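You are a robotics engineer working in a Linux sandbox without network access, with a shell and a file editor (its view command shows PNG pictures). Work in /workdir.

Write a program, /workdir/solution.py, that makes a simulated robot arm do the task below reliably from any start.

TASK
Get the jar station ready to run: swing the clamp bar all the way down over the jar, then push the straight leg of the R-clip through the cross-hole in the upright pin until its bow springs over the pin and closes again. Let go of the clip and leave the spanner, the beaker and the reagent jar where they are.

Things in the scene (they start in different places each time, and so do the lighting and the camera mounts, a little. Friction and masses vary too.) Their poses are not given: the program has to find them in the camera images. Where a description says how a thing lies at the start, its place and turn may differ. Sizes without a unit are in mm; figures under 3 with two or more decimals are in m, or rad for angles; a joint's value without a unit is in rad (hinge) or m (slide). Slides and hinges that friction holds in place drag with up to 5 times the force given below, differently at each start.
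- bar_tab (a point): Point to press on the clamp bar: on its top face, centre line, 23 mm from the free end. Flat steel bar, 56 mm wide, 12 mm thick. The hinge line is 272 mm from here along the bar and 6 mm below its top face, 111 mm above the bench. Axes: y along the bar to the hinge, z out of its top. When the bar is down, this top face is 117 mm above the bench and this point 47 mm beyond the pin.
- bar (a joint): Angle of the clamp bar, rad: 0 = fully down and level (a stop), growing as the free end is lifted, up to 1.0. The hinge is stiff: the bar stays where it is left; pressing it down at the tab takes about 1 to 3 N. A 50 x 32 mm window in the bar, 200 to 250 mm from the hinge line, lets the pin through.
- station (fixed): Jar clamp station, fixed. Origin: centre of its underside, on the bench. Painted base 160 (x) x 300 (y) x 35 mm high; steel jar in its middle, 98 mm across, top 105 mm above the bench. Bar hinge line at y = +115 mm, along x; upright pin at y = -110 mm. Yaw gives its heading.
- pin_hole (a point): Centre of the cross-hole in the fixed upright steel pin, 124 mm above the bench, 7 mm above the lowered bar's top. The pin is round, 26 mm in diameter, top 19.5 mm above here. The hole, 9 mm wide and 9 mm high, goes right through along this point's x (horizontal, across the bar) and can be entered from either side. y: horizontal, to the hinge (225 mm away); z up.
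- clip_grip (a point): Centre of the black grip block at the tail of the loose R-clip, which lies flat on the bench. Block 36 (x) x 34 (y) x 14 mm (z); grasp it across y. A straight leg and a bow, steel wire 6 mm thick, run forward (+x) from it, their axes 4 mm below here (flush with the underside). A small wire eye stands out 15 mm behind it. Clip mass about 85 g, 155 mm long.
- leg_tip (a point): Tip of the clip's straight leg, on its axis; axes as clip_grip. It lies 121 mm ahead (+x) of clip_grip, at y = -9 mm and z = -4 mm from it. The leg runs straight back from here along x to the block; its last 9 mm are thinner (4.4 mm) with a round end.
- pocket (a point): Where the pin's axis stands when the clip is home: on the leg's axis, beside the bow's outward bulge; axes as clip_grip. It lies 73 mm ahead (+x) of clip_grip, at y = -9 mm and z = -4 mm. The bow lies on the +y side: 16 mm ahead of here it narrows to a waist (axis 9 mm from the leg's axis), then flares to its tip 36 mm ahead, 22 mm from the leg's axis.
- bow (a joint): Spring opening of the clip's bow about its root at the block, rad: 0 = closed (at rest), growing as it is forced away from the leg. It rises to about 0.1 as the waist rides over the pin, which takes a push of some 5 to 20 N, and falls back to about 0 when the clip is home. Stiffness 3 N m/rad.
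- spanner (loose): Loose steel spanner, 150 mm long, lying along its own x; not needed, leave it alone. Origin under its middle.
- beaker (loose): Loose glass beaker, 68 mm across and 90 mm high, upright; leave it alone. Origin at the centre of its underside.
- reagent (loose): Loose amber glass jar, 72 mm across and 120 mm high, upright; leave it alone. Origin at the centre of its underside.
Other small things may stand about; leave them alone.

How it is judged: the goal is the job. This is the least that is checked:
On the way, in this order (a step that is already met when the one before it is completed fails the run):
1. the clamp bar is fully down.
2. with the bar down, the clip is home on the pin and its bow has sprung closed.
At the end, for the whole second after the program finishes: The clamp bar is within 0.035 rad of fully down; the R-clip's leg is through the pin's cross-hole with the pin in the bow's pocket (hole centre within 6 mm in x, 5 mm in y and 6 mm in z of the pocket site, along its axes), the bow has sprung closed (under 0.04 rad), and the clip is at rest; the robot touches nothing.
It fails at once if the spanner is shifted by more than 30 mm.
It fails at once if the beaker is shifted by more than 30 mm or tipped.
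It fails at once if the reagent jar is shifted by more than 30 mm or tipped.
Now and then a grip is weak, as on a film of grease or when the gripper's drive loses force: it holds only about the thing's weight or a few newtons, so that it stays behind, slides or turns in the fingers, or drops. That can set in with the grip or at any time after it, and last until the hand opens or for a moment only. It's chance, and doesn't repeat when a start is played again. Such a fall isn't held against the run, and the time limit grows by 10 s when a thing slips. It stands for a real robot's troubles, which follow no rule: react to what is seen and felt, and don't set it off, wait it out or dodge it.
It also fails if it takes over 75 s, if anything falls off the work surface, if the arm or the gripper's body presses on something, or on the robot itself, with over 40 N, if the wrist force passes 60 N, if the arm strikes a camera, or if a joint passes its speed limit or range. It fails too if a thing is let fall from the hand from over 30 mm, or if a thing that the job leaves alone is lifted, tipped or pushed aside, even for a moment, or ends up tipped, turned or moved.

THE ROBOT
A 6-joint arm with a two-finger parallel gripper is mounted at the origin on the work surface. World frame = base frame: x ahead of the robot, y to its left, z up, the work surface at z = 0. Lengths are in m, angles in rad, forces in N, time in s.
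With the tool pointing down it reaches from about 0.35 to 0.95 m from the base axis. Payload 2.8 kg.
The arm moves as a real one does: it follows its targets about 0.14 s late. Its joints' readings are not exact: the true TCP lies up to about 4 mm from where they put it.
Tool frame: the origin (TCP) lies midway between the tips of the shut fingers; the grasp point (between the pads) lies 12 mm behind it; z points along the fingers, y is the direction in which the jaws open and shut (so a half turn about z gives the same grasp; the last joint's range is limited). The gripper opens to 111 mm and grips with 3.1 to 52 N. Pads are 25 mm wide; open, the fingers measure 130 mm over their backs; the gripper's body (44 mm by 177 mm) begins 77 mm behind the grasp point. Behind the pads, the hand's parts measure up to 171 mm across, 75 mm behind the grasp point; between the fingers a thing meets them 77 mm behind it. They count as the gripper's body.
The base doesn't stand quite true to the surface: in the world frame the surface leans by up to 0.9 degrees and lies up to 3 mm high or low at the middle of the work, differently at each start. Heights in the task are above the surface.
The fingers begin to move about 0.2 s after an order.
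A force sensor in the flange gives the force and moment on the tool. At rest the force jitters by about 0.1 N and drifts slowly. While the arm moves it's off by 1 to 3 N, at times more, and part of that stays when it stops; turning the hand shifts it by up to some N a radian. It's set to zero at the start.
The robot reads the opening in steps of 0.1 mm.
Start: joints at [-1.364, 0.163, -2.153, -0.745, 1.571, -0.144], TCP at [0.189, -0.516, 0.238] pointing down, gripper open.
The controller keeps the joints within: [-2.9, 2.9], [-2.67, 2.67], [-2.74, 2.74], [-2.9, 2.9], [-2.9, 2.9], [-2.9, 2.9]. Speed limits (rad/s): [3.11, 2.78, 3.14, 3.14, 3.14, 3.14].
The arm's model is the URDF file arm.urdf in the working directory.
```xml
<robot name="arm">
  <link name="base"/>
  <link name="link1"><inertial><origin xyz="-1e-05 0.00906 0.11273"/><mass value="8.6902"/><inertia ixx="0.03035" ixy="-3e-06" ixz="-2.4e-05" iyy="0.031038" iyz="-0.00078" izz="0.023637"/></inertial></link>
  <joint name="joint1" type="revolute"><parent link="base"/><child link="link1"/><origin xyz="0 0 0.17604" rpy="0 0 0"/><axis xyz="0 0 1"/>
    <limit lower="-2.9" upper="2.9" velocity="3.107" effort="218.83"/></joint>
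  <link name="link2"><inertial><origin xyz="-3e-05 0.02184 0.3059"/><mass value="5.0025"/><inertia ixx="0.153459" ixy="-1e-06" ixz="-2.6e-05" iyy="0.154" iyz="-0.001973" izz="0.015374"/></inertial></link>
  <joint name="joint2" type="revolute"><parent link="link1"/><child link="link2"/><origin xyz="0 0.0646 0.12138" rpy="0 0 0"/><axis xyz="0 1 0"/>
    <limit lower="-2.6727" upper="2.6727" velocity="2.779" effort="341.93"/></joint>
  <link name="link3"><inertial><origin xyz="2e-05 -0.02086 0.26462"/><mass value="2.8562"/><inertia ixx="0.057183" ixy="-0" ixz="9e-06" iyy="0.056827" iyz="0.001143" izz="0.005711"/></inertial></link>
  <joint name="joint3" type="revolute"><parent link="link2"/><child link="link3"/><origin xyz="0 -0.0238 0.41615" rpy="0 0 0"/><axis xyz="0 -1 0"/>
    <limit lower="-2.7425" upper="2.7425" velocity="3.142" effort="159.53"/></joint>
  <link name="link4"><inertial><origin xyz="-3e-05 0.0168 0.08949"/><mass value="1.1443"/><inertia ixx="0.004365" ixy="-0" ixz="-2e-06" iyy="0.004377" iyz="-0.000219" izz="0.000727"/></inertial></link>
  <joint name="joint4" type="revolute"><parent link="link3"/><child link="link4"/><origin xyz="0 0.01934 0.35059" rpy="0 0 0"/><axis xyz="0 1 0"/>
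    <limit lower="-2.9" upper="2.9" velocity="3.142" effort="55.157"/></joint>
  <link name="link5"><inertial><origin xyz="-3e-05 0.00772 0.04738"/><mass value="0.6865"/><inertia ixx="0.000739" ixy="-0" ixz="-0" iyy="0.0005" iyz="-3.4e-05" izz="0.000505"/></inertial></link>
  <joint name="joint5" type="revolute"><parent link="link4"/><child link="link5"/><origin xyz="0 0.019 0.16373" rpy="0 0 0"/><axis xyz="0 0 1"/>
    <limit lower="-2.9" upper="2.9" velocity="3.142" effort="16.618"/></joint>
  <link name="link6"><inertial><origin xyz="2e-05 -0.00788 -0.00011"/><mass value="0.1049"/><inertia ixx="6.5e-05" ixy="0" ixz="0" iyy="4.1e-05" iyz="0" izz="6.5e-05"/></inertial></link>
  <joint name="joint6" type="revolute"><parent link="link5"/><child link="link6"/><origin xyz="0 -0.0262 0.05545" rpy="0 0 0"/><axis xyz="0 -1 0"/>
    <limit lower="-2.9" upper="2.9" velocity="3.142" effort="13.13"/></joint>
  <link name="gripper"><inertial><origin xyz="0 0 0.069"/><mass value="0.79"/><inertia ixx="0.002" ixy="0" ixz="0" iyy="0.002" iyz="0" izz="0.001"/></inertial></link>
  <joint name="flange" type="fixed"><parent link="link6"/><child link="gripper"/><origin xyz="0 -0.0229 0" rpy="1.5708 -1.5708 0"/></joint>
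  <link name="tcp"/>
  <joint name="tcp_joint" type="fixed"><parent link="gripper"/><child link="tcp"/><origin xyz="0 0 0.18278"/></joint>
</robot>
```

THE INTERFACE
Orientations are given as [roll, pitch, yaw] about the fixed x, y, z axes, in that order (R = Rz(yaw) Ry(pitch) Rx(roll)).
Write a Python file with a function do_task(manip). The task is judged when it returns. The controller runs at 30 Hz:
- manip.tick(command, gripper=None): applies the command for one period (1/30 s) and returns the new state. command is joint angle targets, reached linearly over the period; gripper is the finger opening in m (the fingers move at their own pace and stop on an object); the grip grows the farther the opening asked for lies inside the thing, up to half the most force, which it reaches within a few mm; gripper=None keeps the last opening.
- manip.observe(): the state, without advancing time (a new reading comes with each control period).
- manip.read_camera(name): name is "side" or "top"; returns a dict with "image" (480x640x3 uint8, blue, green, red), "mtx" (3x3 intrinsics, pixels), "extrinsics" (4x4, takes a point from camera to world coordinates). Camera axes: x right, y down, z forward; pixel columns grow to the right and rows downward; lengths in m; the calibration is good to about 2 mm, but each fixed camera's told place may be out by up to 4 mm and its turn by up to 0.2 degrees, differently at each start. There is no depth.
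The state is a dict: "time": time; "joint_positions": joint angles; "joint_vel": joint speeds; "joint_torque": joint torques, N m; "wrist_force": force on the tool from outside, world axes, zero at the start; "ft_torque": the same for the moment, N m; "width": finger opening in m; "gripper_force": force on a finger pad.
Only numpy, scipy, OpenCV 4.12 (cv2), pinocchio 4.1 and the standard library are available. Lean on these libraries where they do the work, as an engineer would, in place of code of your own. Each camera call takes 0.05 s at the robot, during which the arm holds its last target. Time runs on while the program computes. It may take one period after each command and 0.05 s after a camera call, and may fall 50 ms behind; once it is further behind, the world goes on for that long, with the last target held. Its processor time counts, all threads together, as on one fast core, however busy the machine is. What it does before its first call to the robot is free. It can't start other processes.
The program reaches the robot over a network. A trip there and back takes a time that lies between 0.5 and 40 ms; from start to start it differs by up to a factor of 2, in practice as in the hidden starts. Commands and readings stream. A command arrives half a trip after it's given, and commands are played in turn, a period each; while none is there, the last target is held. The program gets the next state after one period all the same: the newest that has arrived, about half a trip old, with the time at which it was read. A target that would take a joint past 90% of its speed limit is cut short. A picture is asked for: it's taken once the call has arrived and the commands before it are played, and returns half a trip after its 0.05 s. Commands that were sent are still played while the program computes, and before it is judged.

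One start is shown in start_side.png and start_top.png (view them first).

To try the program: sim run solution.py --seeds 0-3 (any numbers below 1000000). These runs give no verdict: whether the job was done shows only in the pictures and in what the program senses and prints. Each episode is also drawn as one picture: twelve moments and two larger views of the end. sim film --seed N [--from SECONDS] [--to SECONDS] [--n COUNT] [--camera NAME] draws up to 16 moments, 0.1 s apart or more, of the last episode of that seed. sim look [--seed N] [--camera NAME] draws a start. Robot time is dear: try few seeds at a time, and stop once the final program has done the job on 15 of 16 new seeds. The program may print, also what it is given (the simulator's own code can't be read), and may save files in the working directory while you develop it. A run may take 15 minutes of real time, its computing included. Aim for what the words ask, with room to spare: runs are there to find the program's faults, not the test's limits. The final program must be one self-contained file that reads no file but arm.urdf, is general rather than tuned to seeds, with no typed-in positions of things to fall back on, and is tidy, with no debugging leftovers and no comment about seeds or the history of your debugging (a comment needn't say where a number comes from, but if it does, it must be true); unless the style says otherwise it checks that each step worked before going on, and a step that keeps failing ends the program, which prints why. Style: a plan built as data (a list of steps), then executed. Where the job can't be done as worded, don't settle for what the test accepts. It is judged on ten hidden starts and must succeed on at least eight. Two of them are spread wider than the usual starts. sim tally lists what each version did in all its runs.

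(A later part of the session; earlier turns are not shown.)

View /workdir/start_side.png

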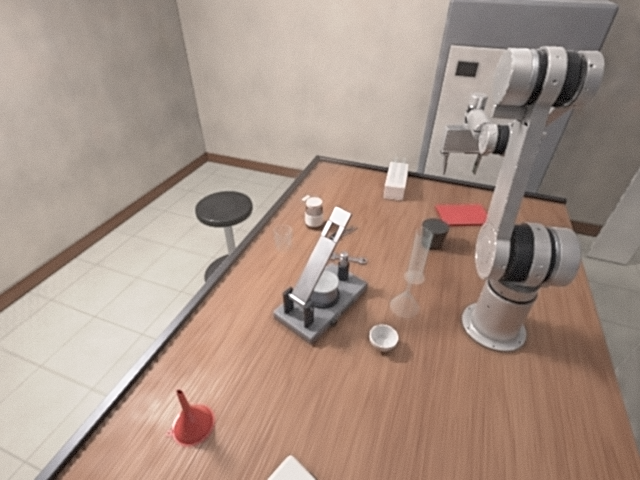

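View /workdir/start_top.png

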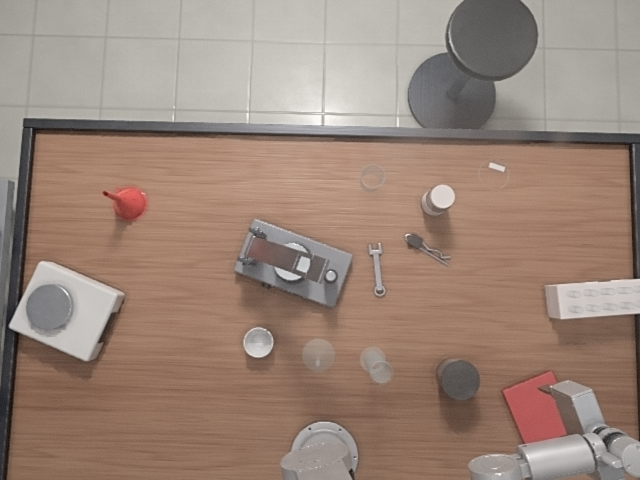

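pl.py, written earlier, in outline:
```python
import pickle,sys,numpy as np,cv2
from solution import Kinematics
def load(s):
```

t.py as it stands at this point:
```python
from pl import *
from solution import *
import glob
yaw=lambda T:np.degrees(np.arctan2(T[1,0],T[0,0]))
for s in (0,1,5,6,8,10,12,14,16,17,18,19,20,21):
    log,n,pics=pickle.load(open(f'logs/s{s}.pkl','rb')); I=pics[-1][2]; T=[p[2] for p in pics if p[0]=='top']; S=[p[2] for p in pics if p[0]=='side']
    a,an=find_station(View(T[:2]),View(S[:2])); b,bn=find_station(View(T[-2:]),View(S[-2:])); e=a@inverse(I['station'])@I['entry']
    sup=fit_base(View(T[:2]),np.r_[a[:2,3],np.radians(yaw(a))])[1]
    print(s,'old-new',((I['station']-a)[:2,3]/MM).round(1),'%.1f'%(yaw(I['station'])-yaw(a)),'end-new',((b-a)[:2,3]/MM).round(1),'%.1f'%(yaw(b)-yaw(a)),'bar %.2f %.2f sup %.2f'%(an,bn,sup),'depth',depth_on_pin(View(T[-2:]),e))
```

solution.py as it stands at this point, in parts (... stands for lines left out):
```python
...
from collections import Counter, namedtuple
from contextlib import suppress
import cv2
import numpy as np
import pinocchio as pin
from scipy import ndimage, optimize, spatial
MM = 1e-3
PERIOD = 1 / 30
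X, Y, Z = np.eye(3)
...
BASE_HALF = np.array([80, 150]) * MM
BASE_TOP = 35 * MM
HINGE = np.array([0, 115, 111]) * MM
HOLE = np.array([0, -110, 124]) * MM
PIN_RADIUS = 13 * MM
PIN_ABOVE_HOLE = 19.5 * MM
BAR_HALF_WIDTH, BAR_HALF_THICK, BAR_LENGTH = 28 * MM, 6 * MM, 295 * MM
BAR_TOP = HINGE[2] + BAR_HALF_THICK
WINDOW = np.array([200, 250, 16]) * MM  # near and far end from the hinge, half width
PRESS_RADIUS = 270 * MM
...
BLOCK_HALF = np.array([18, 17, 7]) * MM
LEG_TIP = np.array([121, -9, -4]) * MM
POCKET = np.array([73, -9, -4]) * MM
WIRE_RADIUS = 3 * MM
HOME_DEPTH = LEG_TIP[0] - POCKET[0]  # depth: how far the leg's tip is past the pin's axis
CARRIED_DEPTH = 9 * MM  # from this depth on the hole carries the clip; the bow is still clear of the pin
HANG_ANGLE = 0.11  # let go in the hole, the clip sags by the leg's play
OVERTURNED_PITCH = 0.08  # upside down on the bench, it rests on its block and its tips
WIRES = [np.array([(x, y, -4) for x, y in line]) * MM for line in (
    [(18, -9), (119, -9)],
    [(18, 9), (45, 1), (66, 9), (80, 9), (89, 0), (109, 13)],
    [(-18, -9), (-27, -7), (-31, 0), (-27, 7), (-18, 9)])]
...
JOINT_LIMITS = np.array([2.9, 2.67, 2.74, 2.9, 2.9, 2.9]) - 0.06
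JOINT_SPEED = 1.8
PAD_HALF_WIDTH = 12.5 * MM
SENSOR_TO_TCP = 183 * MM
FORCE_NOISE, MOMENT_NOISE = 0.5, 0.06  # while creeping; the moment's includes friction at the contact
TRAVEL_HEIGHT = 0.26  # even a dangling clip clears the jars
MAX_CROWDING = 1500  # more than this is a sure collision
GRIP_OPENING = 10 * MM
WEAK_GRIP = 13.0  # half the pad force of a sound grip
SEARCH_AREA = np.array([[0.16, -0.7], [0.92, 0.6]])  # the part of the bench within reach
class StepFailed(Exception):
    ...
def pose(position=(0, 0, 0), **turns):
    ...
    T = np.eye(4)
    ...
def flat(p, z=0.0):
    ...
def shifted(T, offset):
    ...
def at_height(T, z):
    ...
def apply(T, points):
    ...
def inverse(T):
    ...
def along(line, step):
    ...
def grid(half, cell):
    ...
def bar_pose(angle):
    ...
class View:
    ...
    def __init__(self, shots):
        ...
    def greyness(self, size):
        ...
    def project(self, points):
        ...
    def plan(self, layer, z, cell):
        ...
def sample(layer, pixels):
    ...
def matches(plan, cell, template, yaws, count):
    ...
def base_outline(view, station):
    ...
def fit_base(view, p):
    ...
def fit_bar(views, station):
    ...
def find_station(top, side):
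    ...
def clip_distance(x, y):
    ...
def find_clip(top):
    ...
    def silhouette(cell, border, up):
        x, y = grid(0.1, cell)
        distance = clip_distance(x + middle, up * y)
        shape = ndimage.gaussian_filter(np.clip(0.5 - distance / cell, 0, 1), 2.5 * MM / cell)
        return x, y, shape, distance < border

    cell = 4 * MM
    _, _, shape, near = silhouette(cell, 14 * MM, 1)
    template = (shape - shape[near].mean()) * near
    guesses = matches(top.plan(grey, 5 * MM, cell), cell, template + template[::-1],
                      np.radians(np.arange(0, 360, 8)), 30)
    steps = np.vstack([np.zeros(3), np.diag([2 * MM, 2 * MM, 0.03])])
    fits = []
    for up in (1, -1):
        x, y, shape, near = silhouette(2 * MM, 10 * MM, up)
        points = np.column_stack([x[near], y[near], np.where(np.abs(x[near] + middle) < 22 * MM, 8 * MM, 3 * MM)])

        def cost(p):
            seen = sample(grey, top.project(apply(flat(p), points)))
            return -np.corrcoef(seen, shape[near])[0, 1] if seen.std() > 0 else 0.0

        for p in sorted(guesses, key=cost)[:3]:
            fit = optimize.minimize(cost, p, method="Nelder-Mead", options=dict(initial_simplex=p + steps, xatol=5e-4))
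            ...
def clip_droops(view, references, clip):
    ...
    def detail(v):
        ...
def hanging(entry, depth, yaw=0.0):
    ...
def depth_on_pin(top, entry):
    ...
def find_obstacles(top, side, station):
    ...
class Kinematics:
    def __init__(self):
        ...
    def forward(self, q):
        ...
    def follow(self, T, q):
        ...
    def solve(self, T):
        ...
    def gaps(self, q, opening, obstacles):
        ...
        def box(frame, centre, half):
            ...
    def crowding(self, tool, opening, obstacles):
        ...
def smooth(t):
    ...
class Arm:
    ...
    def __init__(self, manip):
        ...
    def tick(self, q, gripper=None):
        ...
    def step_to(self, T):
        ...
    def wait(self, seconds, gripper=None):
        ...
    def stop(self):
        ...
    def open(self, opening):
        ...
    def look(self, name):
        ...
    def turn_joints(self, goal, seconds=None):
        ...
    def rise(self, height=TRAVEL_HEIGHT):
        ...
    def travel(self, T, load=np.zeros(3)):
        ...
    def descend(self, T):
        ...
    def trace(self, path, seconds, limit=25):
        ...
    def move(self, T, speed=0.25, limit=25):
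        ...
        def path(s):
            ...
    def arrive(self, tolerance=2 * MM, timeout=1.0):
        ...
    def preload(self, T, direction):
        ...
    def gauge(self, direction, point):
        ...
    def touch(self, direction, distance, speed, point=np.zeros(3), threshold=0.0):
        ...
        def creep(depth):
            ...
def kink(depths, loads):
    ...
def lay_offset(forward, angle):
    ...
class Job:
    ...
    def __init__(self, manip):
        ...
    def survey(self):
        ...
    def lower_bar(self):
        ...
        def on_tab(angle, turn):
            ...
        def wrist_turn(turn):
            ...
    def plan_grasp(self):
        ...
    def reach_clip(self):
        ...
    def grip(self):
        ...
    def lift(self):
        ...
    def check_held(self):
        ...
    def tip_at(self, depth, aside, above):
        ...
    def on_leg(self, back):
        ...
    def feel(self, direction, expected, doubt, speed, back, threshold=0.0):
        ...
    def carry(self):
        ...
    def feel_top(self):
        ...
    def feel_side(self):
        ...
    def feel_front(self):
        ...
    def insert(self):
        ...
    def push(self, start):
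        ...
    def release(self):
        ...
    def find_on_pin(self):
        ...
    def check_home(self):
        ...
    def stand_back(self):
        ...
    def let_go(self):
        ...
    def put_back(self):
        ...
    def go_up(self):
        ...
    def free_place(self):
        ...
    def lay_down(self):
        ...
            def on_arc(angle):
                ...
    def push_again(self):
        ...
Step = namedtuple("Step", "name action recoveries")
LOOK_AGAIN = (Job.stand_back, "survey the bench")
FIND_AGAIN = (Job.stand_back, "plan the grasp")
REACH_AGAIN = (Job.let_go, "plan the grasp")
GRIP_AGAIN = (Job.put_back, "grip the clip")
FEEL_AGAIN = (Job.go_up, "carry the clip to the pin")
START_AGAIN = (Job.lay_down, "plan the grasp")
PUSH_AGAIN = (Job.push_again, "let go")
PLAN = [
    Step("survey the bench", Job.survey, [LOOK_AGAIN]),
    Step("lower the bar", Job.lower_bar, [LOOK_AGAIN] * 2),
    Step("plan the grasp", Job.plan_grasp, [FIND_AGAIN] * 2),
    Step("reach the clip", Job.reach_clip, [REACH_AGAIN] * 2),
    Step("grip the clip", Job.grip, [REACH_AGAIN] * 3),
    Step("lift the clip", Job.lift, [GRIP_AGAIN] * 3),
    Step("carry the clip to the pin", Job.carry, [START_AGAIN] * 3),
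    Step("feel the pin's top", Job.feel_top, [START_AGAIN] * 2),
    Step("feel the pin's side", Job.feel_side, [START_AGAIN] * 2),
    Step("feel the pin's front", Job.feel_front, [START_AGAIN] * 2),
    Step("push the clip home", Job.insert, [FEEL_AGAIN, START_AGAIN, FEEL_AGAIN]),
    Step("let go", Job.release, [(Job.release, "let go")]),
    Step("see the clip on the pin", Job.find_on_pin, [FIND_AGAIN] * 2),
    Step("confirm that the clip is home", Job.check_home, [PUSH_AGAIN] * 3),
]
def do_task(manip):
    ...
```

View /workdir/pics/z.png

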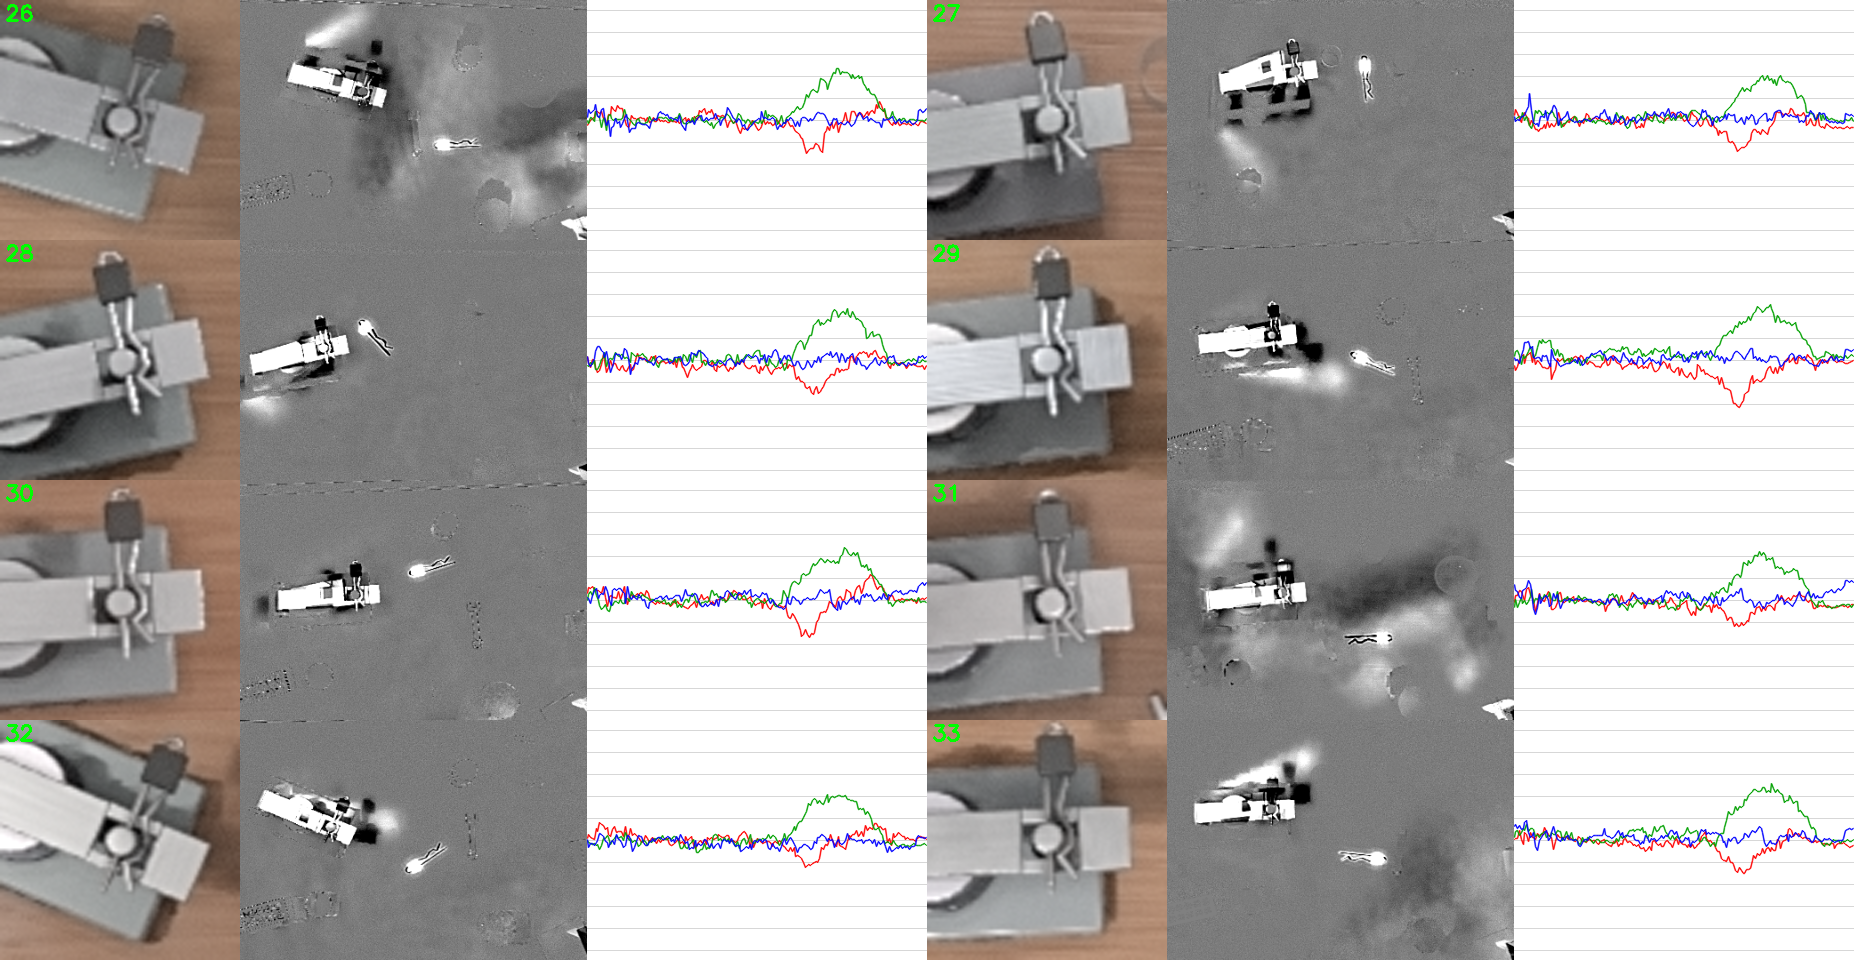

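```bash
cd /workdir; cat > t.py <<'E'
from pl import *
from solution import *
import glob
D,n,pics=load(27); T=[p[2] for p in pics if p[0]=='top']; a,b=View(T[:2]),View(T[-2:])
u=(353,196); r=[v.light[u[1]-30:u[1]+30,u[0]-30:u[0]+30] for v in (a,b)]
cv2.imwrite('pics/z2.png',np.hstack([cv2.resize(np.clip(x,0,255).astype(np.uint8),None,fx=9,fy=9,interpolation=2) for x in ((r[0]-90)*3,(r[1]-90)*3,128+8*(r[1]-r[0]))]))
def depth2(top, entry):
    up=np.sign(entry[2,2]); t=np.linspace(-12,12,7)
    sides=[[(s*(18+o),y,7*up) for y in t] for s in (-1,1) for o in (-4.5,4.5)]+[[(x,s*(17+o),7*up) for x in t] for s in (-1,1) for o in (-4.5,4.5)]
    sides=np.array(sides).reshape(4,2,7,3)*MM
    wire=np.vstack([along(w,4*MM) for w in WIRES[:2]]); wire=wire[(wire[:,0]>24*MM)]
    options=[(d,y) for d in np.arange(0,66)*MM for y in np.arange(-.16,.17,.02)]; F=[hanging(entry,*o) for o in options]
    px=top.project([apply(T,sides) for T in F]); L=np.log(top.light+10)
    l,c=sample(L,px),sample(top.tint,px)
    step=np.minimum(np.maximum(l[:,:,1]-l[:,:,0],0)+np.maximum(c[:,:,1]-c[:,:,0],0),.4).mean((1,2))
    ridge=L-cv2.GaussianBlur(L,(0,0),2.5)
    w=np.clip(sample(ridge,top.project([apply(T,wire) for T in F])),-.15,.15).mean(1)
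    sc=step+w; i=sc.argmax(); return '%.0f %.2f (%.2f %.2f)'%(options[i][0]/MM,sc[i],step[i],w[i])
for f in sorted(glob.glob('logs/s*.pkl')):
    log,n,pics=pickle.load(open(f,'rb')); I=pics[-1][2]
    if 'entry' not in I: continue
    T=[p[2] for p in pics if p[0]=='top']; S=[p[2] for p in pics if p[0]=='side']; st,_=find_station(View(T[:2]),View(S[:2])); e=st@inverse(I['station'])@I['entry']
    print(f,[ (depth2(View(T[i:i+2]),e),depth_on_pin(View(T[i:i+2]),e)) for i in range(2,min(len(T),6),2)],'neg',depth2(View(T[-2:]),e@pose(z=np.pi)),depth2(View(T[:2]),e))
E
python3 t.py
```

View /workdir/pics/z2.png

```text
logs/s0.pkl [('50 0.48 (0.40 0.08)', np.float64(0.051000000000000004))] neg 12 0.13 (0.10 0.03) 65 0.06 (0.04 0.01)
logs/s1.pkl [('50 0.51 (0.38 0.13)', np.float64(0.05))] neg 65 0.13 (0.09 0.04) 48 0.09 (0.08 0.01)
logs/s10.pkl [('51 0.47 (0.33 0.13)', np.float64(0.051000000000000004))] neg 37 0.17 (0.10 0.06) 58 0.10 (0.07 0.03)
logs/s12.pkl [('43 0.50 (0.40 0.11)', np.float64(0.044))] neg 50 0.14 (0.08 0.06) 15 0.13 (0.14 -0.01)
logs/s14.pkl [('49 0.54 (0.40 0.14)', np.float64(0.049))] neg 15 0.18 (0.14 0.05) 49 0.11 (0.12 -0.01)
logs/s16.pkl [('49 0.52 (0.39 0.13)', np.float64(0.049)), ('58 0.52 (0.40 0.12)', np.float64(0.057))] neg 54 0.15 (0.10 0.05) 41 0.12 (0.12 0.01)
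logs/s17.pkl [('48 0.41 (0.38 0.03)', np.float64(0.049))] neg 23 0.10 (0.09 0.00) 41 0.13 (0.08 0.05)
logs/s18.pkl [('17 0.12 (0.11 0.01)', None), ('48 0.49 (0.38 0.11)', np.float64(0.048))] neg 44 0.14 (0.09 0.06) 14 0.12 (0.10 0.03)
logs/s19.pkl [('50 0.41 (0.40 0.01)', np.float64(0.05))] neg 17 0.11 (0.09 0.02) 3 0.08 (0.01 0.06)
logs/s20.pkl [('51 0.45 (0.33 0.12)', np.float64(0.049))] neg 28 0.15 (0.09 0.05) 59 0.13 (0.15 -0.02)
logs/s21.pkl [('48 0.51 (0.38 0.13)', np.float64(0.048))] neg 34 0.15 (0.10 0.05) 47 0.10 (0.09 0.01)
logs/s22.pkl [] neg 22 0.17 (0.15 0.02) 65 0.14 (0.12 0.02)
logs/s23.pkl [('35 0.09 (0.07 0.02)', None), ('50 0.53 (0.39 0.14)', np.float64(0.049))] neg 57 0.16 (0.11 0.05) 36 0.07 (0.07 0.01)
logs/s24.pkl [('25 0.15 (0.14 0.01)', None), ('49 0.43 (0.33 0.10)', np.float64(0.047))] neg 43 0.10 (0.05 0.05) 46 0.17 (0.13 0.04)
logs/s25.pkl [('18 0.49 (0.37 0.12)', np.float64(0.018000000000000002)), ('47 0.48 (0.35 0.13)', np.float64(0.048))] neg 31 0.16 (0.12 0.04) 30 0.09 (0.09 -0.00)
logs/s26.pkl [('47 0.44 (0.34 0.10)', np.float64(0.046))] neg 60 0.11 (0.07 0.03) 37 0.16 (0.14 0.01)
logs/s27.pkl [('51 0.40 (0.33 0.07)', np.float64(0.053))] neg 14 0.16 (0.14 0.02) 1 0.05 (0.04 0.01)
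logs/s28.pkl [('49 0.55 (0.40 0.15)', np.float64(0.049))] neg 56 0.21 (0.15 0.06) 38 0.08 (0.08 -0.00)
logs/s29.pkl [('47 0.53 (0.40 0.13)', np.float64(0.049))] neg 56 0.18 (0.14 0.04) 58 0.12 (0.08 0.04)
logs/s30.pkl [('50 0.53 (0.40 0.13)', np.float64(0.05))] neg 24 0.16 (0.10 0.05) 65 0.11 (0.11 0.01)
logs/s31.pkl [('49 0.33 (0.22 0.11)', None), ('49 0.33 (0.22 0.11)', None)] neg 22 0.14 (0.11 0.03) 41 0.19 (0.17 0.02)
logs/s32.pkl [('49 0.49 (0.39 0.10)', np.float64(0.049))] neg 30 0.15 (0.10 0.04) 58 0.14 (0.14 -0.00)
logs/s33.pkl [('46 0.40 (0.29 0.11)', np.float64(0.047))] neg 57 0.12 (0.08 0.03) 39 0.14 (0.12 0.02)
logs/s5.pkl [('49 0.50 (0.40 0.10)', np.float64(0.049))] neg 56 0.12 (0.08 0.04) 60 0.16 (0.12 0.04)
logs/s6.pkl [('51 0.49 (0.37 0.12)', np.float64(0.05))] neg 38 0.15 (0.09 0.06) 54 0.10 (0.07 0.03)
logs/s8.pkl [('46 0.52 (0.40 0.12)', np.float64(0.048))] neg 60 0.20 (0.15 0.05) 26 0.09 (0.07 0.02)
```

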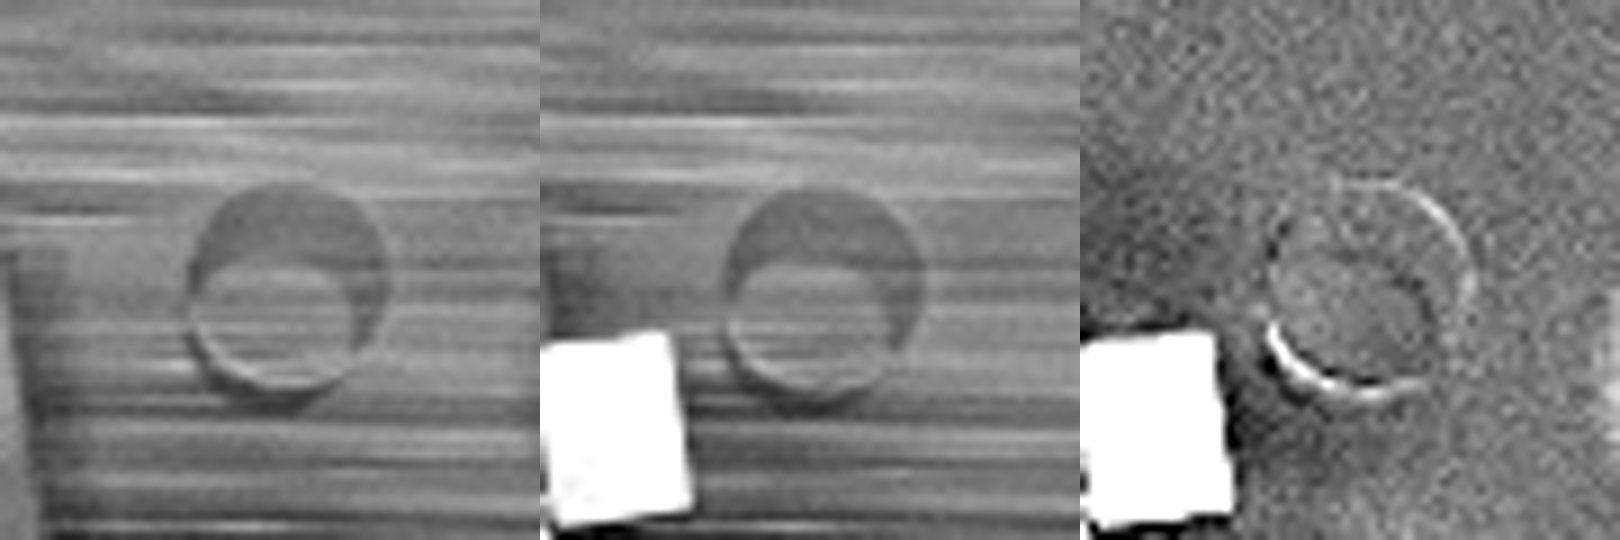

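```bash
cd /workdir; cat > ld.py <<'E'
import pickle,glob,os
from solution import *
def views(s):
    if os.path.exists(f'data/s{s}.pkl'):
        d=pickle.load(open(f'data/s{s}.pkl','rb')); return View(d['top'][:2]),View(d['side'][:2])
    pics=pickle.load(open(f'logs/s{s}.pkl','rb'))[2]
    return View([p[2] for p in pics if p[0]=='top'][:2]),View([p[2] for p in pics if p[0]=='side'][:2])
E
cat > t.py <<'E'
from ld import *
rows=[]
for s in (27,14,12,3,28):
    top,side=views(s); st,_=find_station(top,side); O=find_obstacles(top,side,st)
    H=np.zeros((60,90),np.uint8)
    for p in O:
        r,c=int(round((.92-p[0])/.006)),int(round((.14-p[1])/.006))
        if 0<=r<60 and 0<=c<90: H[r,c]=max(H[r,c],p[2]*1100)
    ims=[cv2.applyColorMap(cv2.resize(H,(360,240),interpolation=0),cv2.COLORMAP_TURBO)]
    for v,(x,y) in ((top,(290,140)),(side,(240,180))):
        for L in (v.light*1.3,v.greyness(61)*400):
            ims.append(cv2.cvtColor(cv2.resize(np.clip(L[y:y+120,x:x+180],0,255).astype(np.uint8),None,fx=2,fy=2),8))
    rows.append(np.hstack(ims))
cv2.imwrite('pics/z.png',np.vstack(rows))
from pl import load
D,n,p=load(27); print(p[-1][2]['pick'].round(3))
E
python3 t.py
```

View /workdir/pics/z.png

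```text
[[ 0.843  0.11  -0.527  0.685]
 [ 0.094 -0.994 -0.058 -0.185]
 [-0.53  -0.    -0.848  0.008]
 [ 0.     0.     0.     1.   ]]
```

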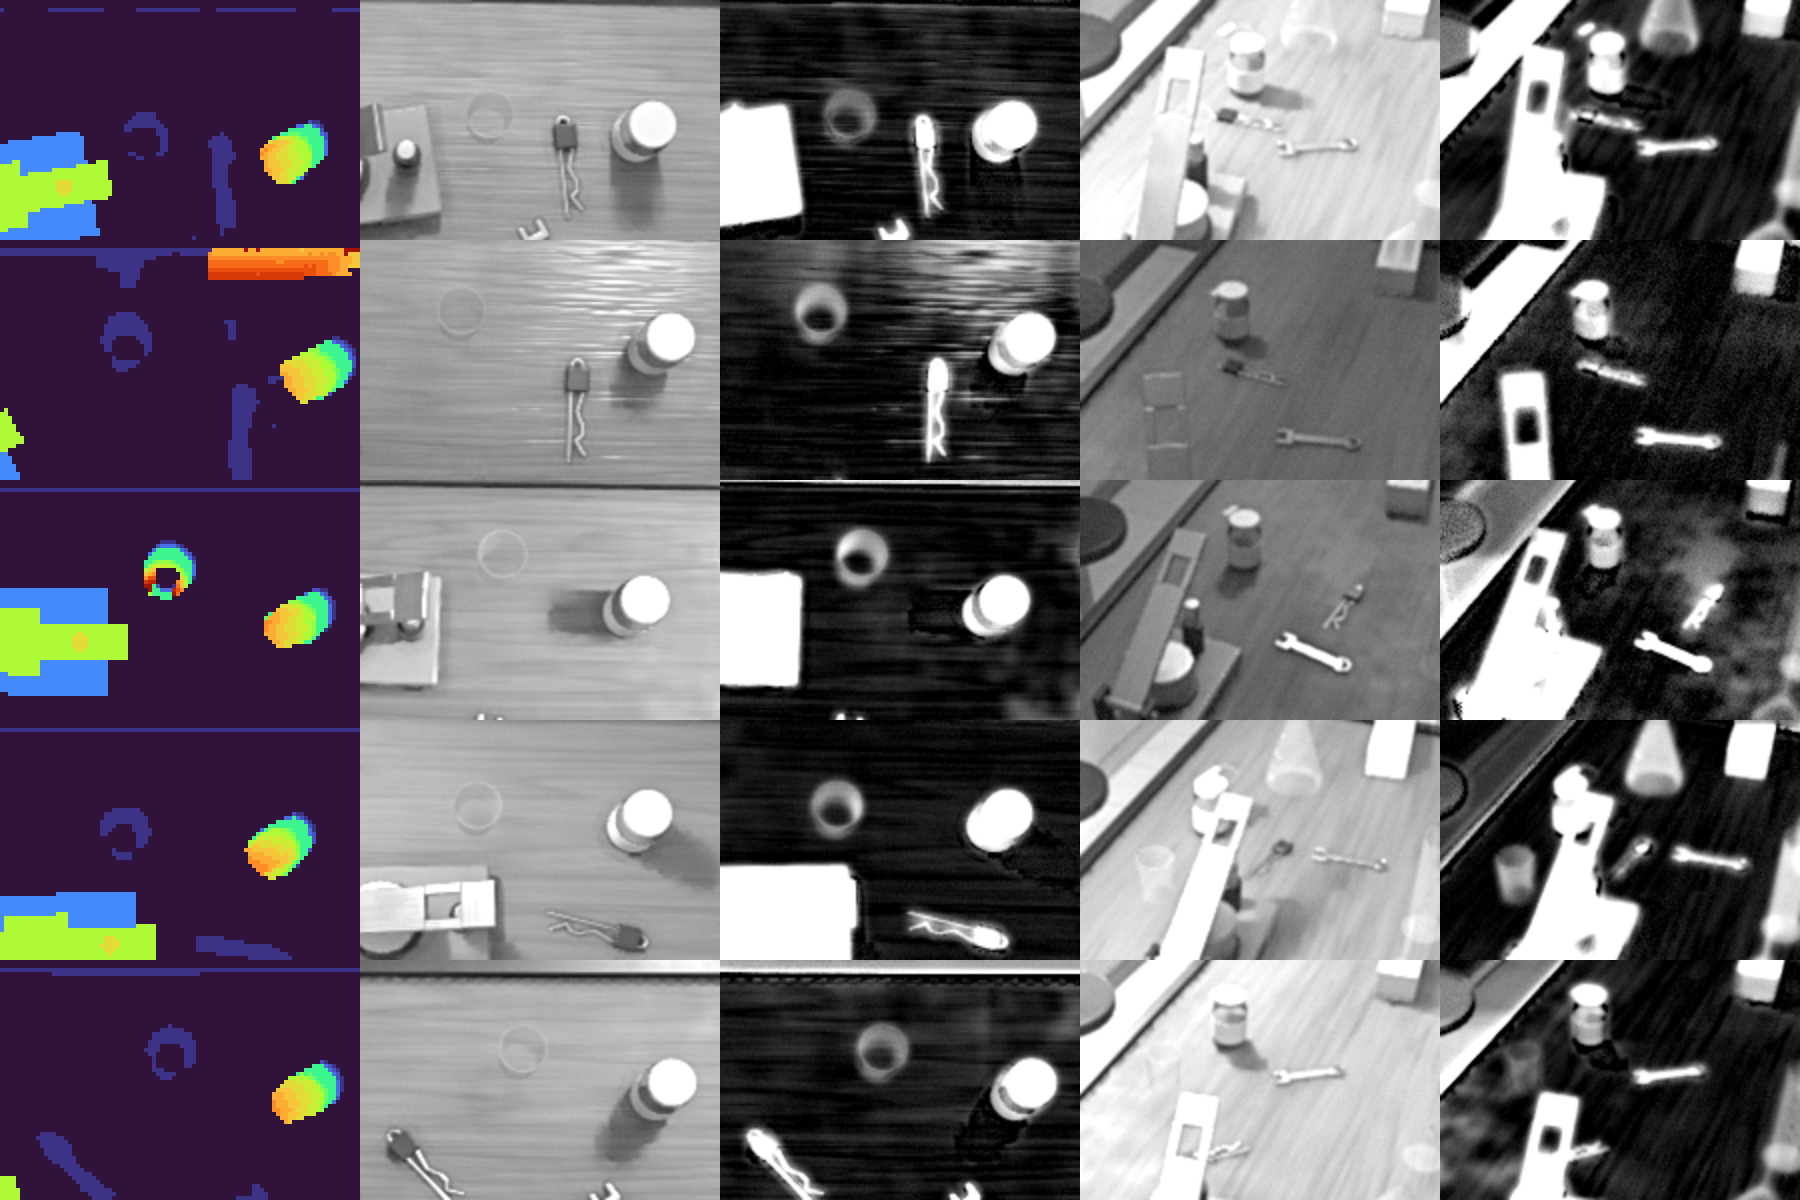

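```bash
cd /workdir; cat > ves.py <<'E'
BEAKER = Vessel(radius=34 * MM, height=90 * MM, foot=28 * MM, clear=True)
REAGENT = Vessel(radius=36 * MM, height=120 * MM, foot=36 * MM, clear=False)

def find_vessel(top, grey, vessel):
    cell = 4 * MM
    x, y = grid(0.07, cell)
    distance = np.hypot(x, y) - vessel.radius
    inner, rim = (distance < 2 * MM) & (distance > -14 * MM), (distance > 8 * MM) & (distance < 20 * MM)
    layer = np.minimum(grey, 0.4) if vessel.clear else grey
    guesses = matches(top.plan(layer, vessel.height / 2, cell), cell, inner / inner.sum() - rim / rim.sum(), np.zeros(1), 12)
    patch = np.dstack([x, y])[distance < 28 * MM]
    heights = np.linspace(0, vessel.height, 4)
    scales = (top.eye[2] - heights[2]) / (top.eye[2] - heights)
    radii = np.linspace(vessel.foot, vessel.radius, 4) * scales
    def cost(p):
        centres = (p - top.eye[:2]) * (scales[:, None] - 1)
        outside = np.linalg.norm(patch - centres[:, None], axis=2) - radii[:, None]
        shape = np.clip(0.5 - outside.min(axis=0) / (8 * MM), 0, 1)
        if vessel.clear:
            shape -= 0.8 * np.clip(0.5 - outside.max(axis=0) / (10 * MM), 0, 1)
        seen = sample(grey, top.project(np.column_stack([p + patch, np.full(len(patch), heights[2])])))
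        return -np.corrcoef(seen, shape)[0, 1] if seen.std() > 0 else 0.0
    steps = np.array([(0, 0), (4, 0), (0, 4)]) * MM
    fits = [optimize.minimize(cost, p[:2], method="Nelder-Mead", options=dict(initial_simplex=p[:2] + steps, xatol=5e-4, fatol=1e-3)) for p in guesses]
    return sorted(((-f.fun, f.x) for f in fits), key=lambda f: -f[0])
E
cat > t.py <<'E'
from ld import *
import time
Vessel=namedtuple('Vessel','radius height foot clear'); exec(open('ves.py').read())
for s in range(34):
    top,side=views(s); g=top.greyness(61); t=time.process_time(); o=''
    for v in (BEAKER,REAGENT):
        f=find_vessel(top,g,v); o+=' | '+' '.join('%.2f(%.2f,%.2f)'%(a,*p) for a,p in f[:2])
    t=time.process_time()-t
    gs=side.greyness(61); ax=[(.262,-.13,z) for z in (.05,.1,.14,.18)]
    print(s,o,'%.2fs'%t,'cyl',sample(cv2.blur(gs,(3,3)),side.project(ax)).round(2),sample(cv2.blur(g,(3,3)),top.project(ax)).round(2))
E
python3 t.py
```

```text
0  | 0.95(0.80,-0.12) 0.79(0.69,-0.27) | 0.96(0.69,-0.27) 0.93(0.31,0.18) 0.57s cyl [0.61 0.6  0.65 0.8 ] [0.56 0.53 0.63 0.59]
1  | 0.97(0.76,-0.07) 0.79(0.28,0.03) | 0.95(0.65,-0.28) 0.93(0.31,0.19) 0.54s cyl [0.08 0.05 0.11 0.07] [0.03 0.01 0.   0.  ]
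2  | 0.93(0.78,-0.08) 0.79(0.69,-0.29) | 0.95(0.32,0.18) 0.93(0.69,-0.29) 0.65s cyl [0.05 0.04 0.15 0.42] [0.08 0.08 0.02 0.01]
3  | 0.92(0.74,-0.04) 0.81(0.73,-0.27) | 0.94(0.31,0.18) 0.93(0.73,-0.27) 0.64s cyl [0.54 0.56 0.63 0.64] [0.73 0.56 0.66 0.75]
4  | 0.96(0.77,-0.10) 0.80(0.70,-0.27) | 0.94(0.70,-0.27) 0.93(0.31,0.18) 0.64s cyl [0.04 0.02 0.1  0.05] [0.08 0.1  0.06 0.1 ]
5  | 0.95(0.77,-0.07) 0.81(0.74,-0.32) | 0.94(0.31,0.18) 0.93(0.74,-0.31) 0.56s cyl [0.61 0.65 0.7  0.77] [0.68 0.57 0.66 0.68]
6  | 0.97(0.81,-0.10) 0.81(0.28,0.02) | 0.91(0.31,0.18) 0.90(0.68,-0.27) 0.28s cyl [0.44 0.42 0.5  0.8 ] [0.67 0.58 0.58 0.54]
7  | 0.91(0.74,-0.13) 0.80(0.73,-0.28) | 0.94(0.28,0.02) 0.94(0.31,0.18) 0.36s cyl [0.02 0.01 0.05 0.3 ] [0.01 0.03 0.04 0.02]
8  | 0.94(0.73,-0.05) 0.79(0.71,-0.25) | 0.93(0.31,0.18) 0.91(0.28,0.02) 0.55s cyl [0.31 0.26 0.46 0.58] [0.66 0.57 0.56 0.46]
9  | 0.96(0.81,-0.10) 0.79(0.68,-0.27) | 0.95(0.68,-0.27) 0.94(0.32,0.19) 0.36s cyl [0.52 0.54 0.66 0.76] [0.5  0.55 0.61 0.55]
10  | 0.96(0.78,-0.08) 0.81(0.28,0.03) | 0.93(0.70,-0.22) 0.91(0.31,0.19) 0.35s cyl [0.53 0.57 0.66 0.78] [0.56 0.5  0.56 0.53]
11  | 0.95(0.74,-0.11) 0.80(0.74,-0.27) | 0.94(0.31,0.18) 0.92(0.26,-0.13) 0.32s cyl [0.38 0.39 0.57 0.69] [0.64 0.54 0.55 0.58]
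12  | 0.92(0.78,-0.10) 0.79(0.71,-0.29) | 0.95(0.31,0.19) 0.92(0.26,-0.13) 0.30s cyl [0.36 0.43 0.51 0.47] [0.6  0.55 0.6  0.53]
13  | 0.95(0.77,-0.12) 0.80(0.71,-0.31) | 0.93(0.71,-0.31) 0.92(0.31,0.19) 0.28s cyl [0.55 0.55 0.6  0.73] [0.61 0.54 0.64 0.61]
14  | 0.85(0.76,-0.04) 0.77(0.72,-0.33) | 0.94(0.31,0.19) 0.94(0.28,0.02) 0.37s cyl [0.02 0.   0.04 0.18] [0.04 0.04 0.06 0.06]
15  | 0.92(0.71,-0.07) 0.78(0.69,-0.27) | 0.95(0.31,0.18) 0.93(0.28,0.02) 0.34s cyl [0.31 0.32 0.36 0.43] [0.52 0.45 0.51 0.52]
16  | 0.91(0.80,-0.09) 0.78(0.73,-0.27) | 0.94(0.31,0.18) 0.91(0.28,0.01) 0.40s cyl [0.15 0.05 0.11 0.08] [0.04 0.07 0.08 0.08]
17  | 0.96(0.77,-0.12) 0.79(0.67,-0.28) | 0.96(0.67,-0.28) 0.93(0.31,0.19) 0.33s cyl [0.06 0.04 0.08 0.19] [0.05 0.02 0.01 0.01]
18  | 0.97(0.75,-0.13) 0.79(0.68,-0.30) | 0.93(0.31,0.18) 0.92(0.68,-0.30) 0.31s cyl [0.   0.01 0.02 0.15] [0.06 0.09 0.11 0.09]
19  | 0.91(0.76,-0.10) 0.77(0.31,0.19) | 0.93(0.31,0.18) 0.89(0.27,0.41) 0.35s cyl [0.05 0.01 0.08 0.  ] [0.05 0.05 0.07 0.06]
20  | 0.94(0.73,-0.06) 0.79(0.71,-0.30) | 0.95(0.31,0.18) 0.89(0.71,-0.30) 0.48s cyl [0.04 0.03 0.09 0.07] [0.01 0.01 0.01 0.04]
21  | 0.90(0.79,-0.11) 0.78(0.72,-0.25) | 0.94(0.32,0.19) 0.92(0.26,-0.13) 0.49s cyl [0.38 0.4  0.46 0.62] [0.58 0.58 0.65 0.62]
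22  | 0.91(0.72,-0.07) 0.79(0.70,-0.24) | 0.94(0.31,0.18) 0.93(0.70,-0.23) 0.39s cyl [0.44 0.44 0.52 0.64] [0.69 0.51 0.65 0.77]
23  | 0.85(0.74,-0.08) 0.75(0.31,0.18) | 0.96(0.31,0.18) 0.93(0.26,-0.13) 0.34s cyl [0.36 0.37 0.41 0.51] [0.7  0.54 0.61 0.65]
24  | 0.92(0.74,-0.04) 0.79(0.66,-0.27) | 0.94(0.66,-0.27) 0.93(0.31,0.19) 0.53s cyl [0.56 0.55 0.62 0.81] [0.69 0.58 0.67 0.69]
25  | 0.91(0.75,-0.07) 0.77(0.31,0.18) | 0.94(0.31,0.18) 0.93(0.28,0.02) 0.56s cyl [0.32 0.31 0.34 0.54] [0.61 0.46 0.55 0.63]
26  | 0.97(0.74,-0.08) 0.82(0.27,0.02) | 0.93(0.31,0.18) 0.92(0.71,-0.27) 0.61s cyl [0.   0.01 0.08 0.03] [0.09 0.1  0.1  0.1 ]
27  | 0.78(0.69,-0.29) 0.75(0.31,0.18) | 0.96(0.31,0.18) 0.93(0.26,-0.14) 0.52s cyl [0.39 0.41 0.43 0.49] [0.65 0.53 0.66 0.73]
28  | 0.91(0.77,-0.11) 0.76(0.31,0.19) | 0.94(0.31,0.19) 0.93(0.28,0.02) 0.53s cyl [0.35 0.35 0.38 0.48] [0.67 0.52 0.6  0.64]
29  | 0.93(0.72,-0.09) 0.79(0.67,-0.24) | 0.93(0.67,-0.24) 0.93(0.31,0.18) 0.42s cyl [0.46 0.48 0.55 0.6 ] [0.7  0.55 0.7  0.72]
30  | 0.92(0.74,-0.08) 0.80(0.76,-0.21) | 0.94(0.31,0.18) 0.90(0.76,-0.21) 0.37s cyl [0.28 0.37 0.48 0.59] [0.56 0.46 0.49 0.51]
31  | 0.96(0.76,-0.13) 0.80(0.71,-0.24) | 0.95(0.32,0.18) 0.94(0.70,-0.24) 0.48s cyl [0.03 0.01 0.08 0.24] [0.06 0.07 0.12 0.12]
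32  | 0.95(0.78,-0.06) 0.80(0.70,-0.26) | 0.95(0.70,-0.26) 0.92(0.31,0.19) 0.51s cyl [0.01 0.   0.09 0.19] [0.07 0.08 0.07 0.02]
33  | 0.95(0.70,-0.03) 0.78(0.28,0.03) | 0.93(0.72,-0.25) 0.92(0.31,0.18) 0.52s cyl [0.02 0.01 0.05 0.07] [0.02 0.01 0.   0.04]
```

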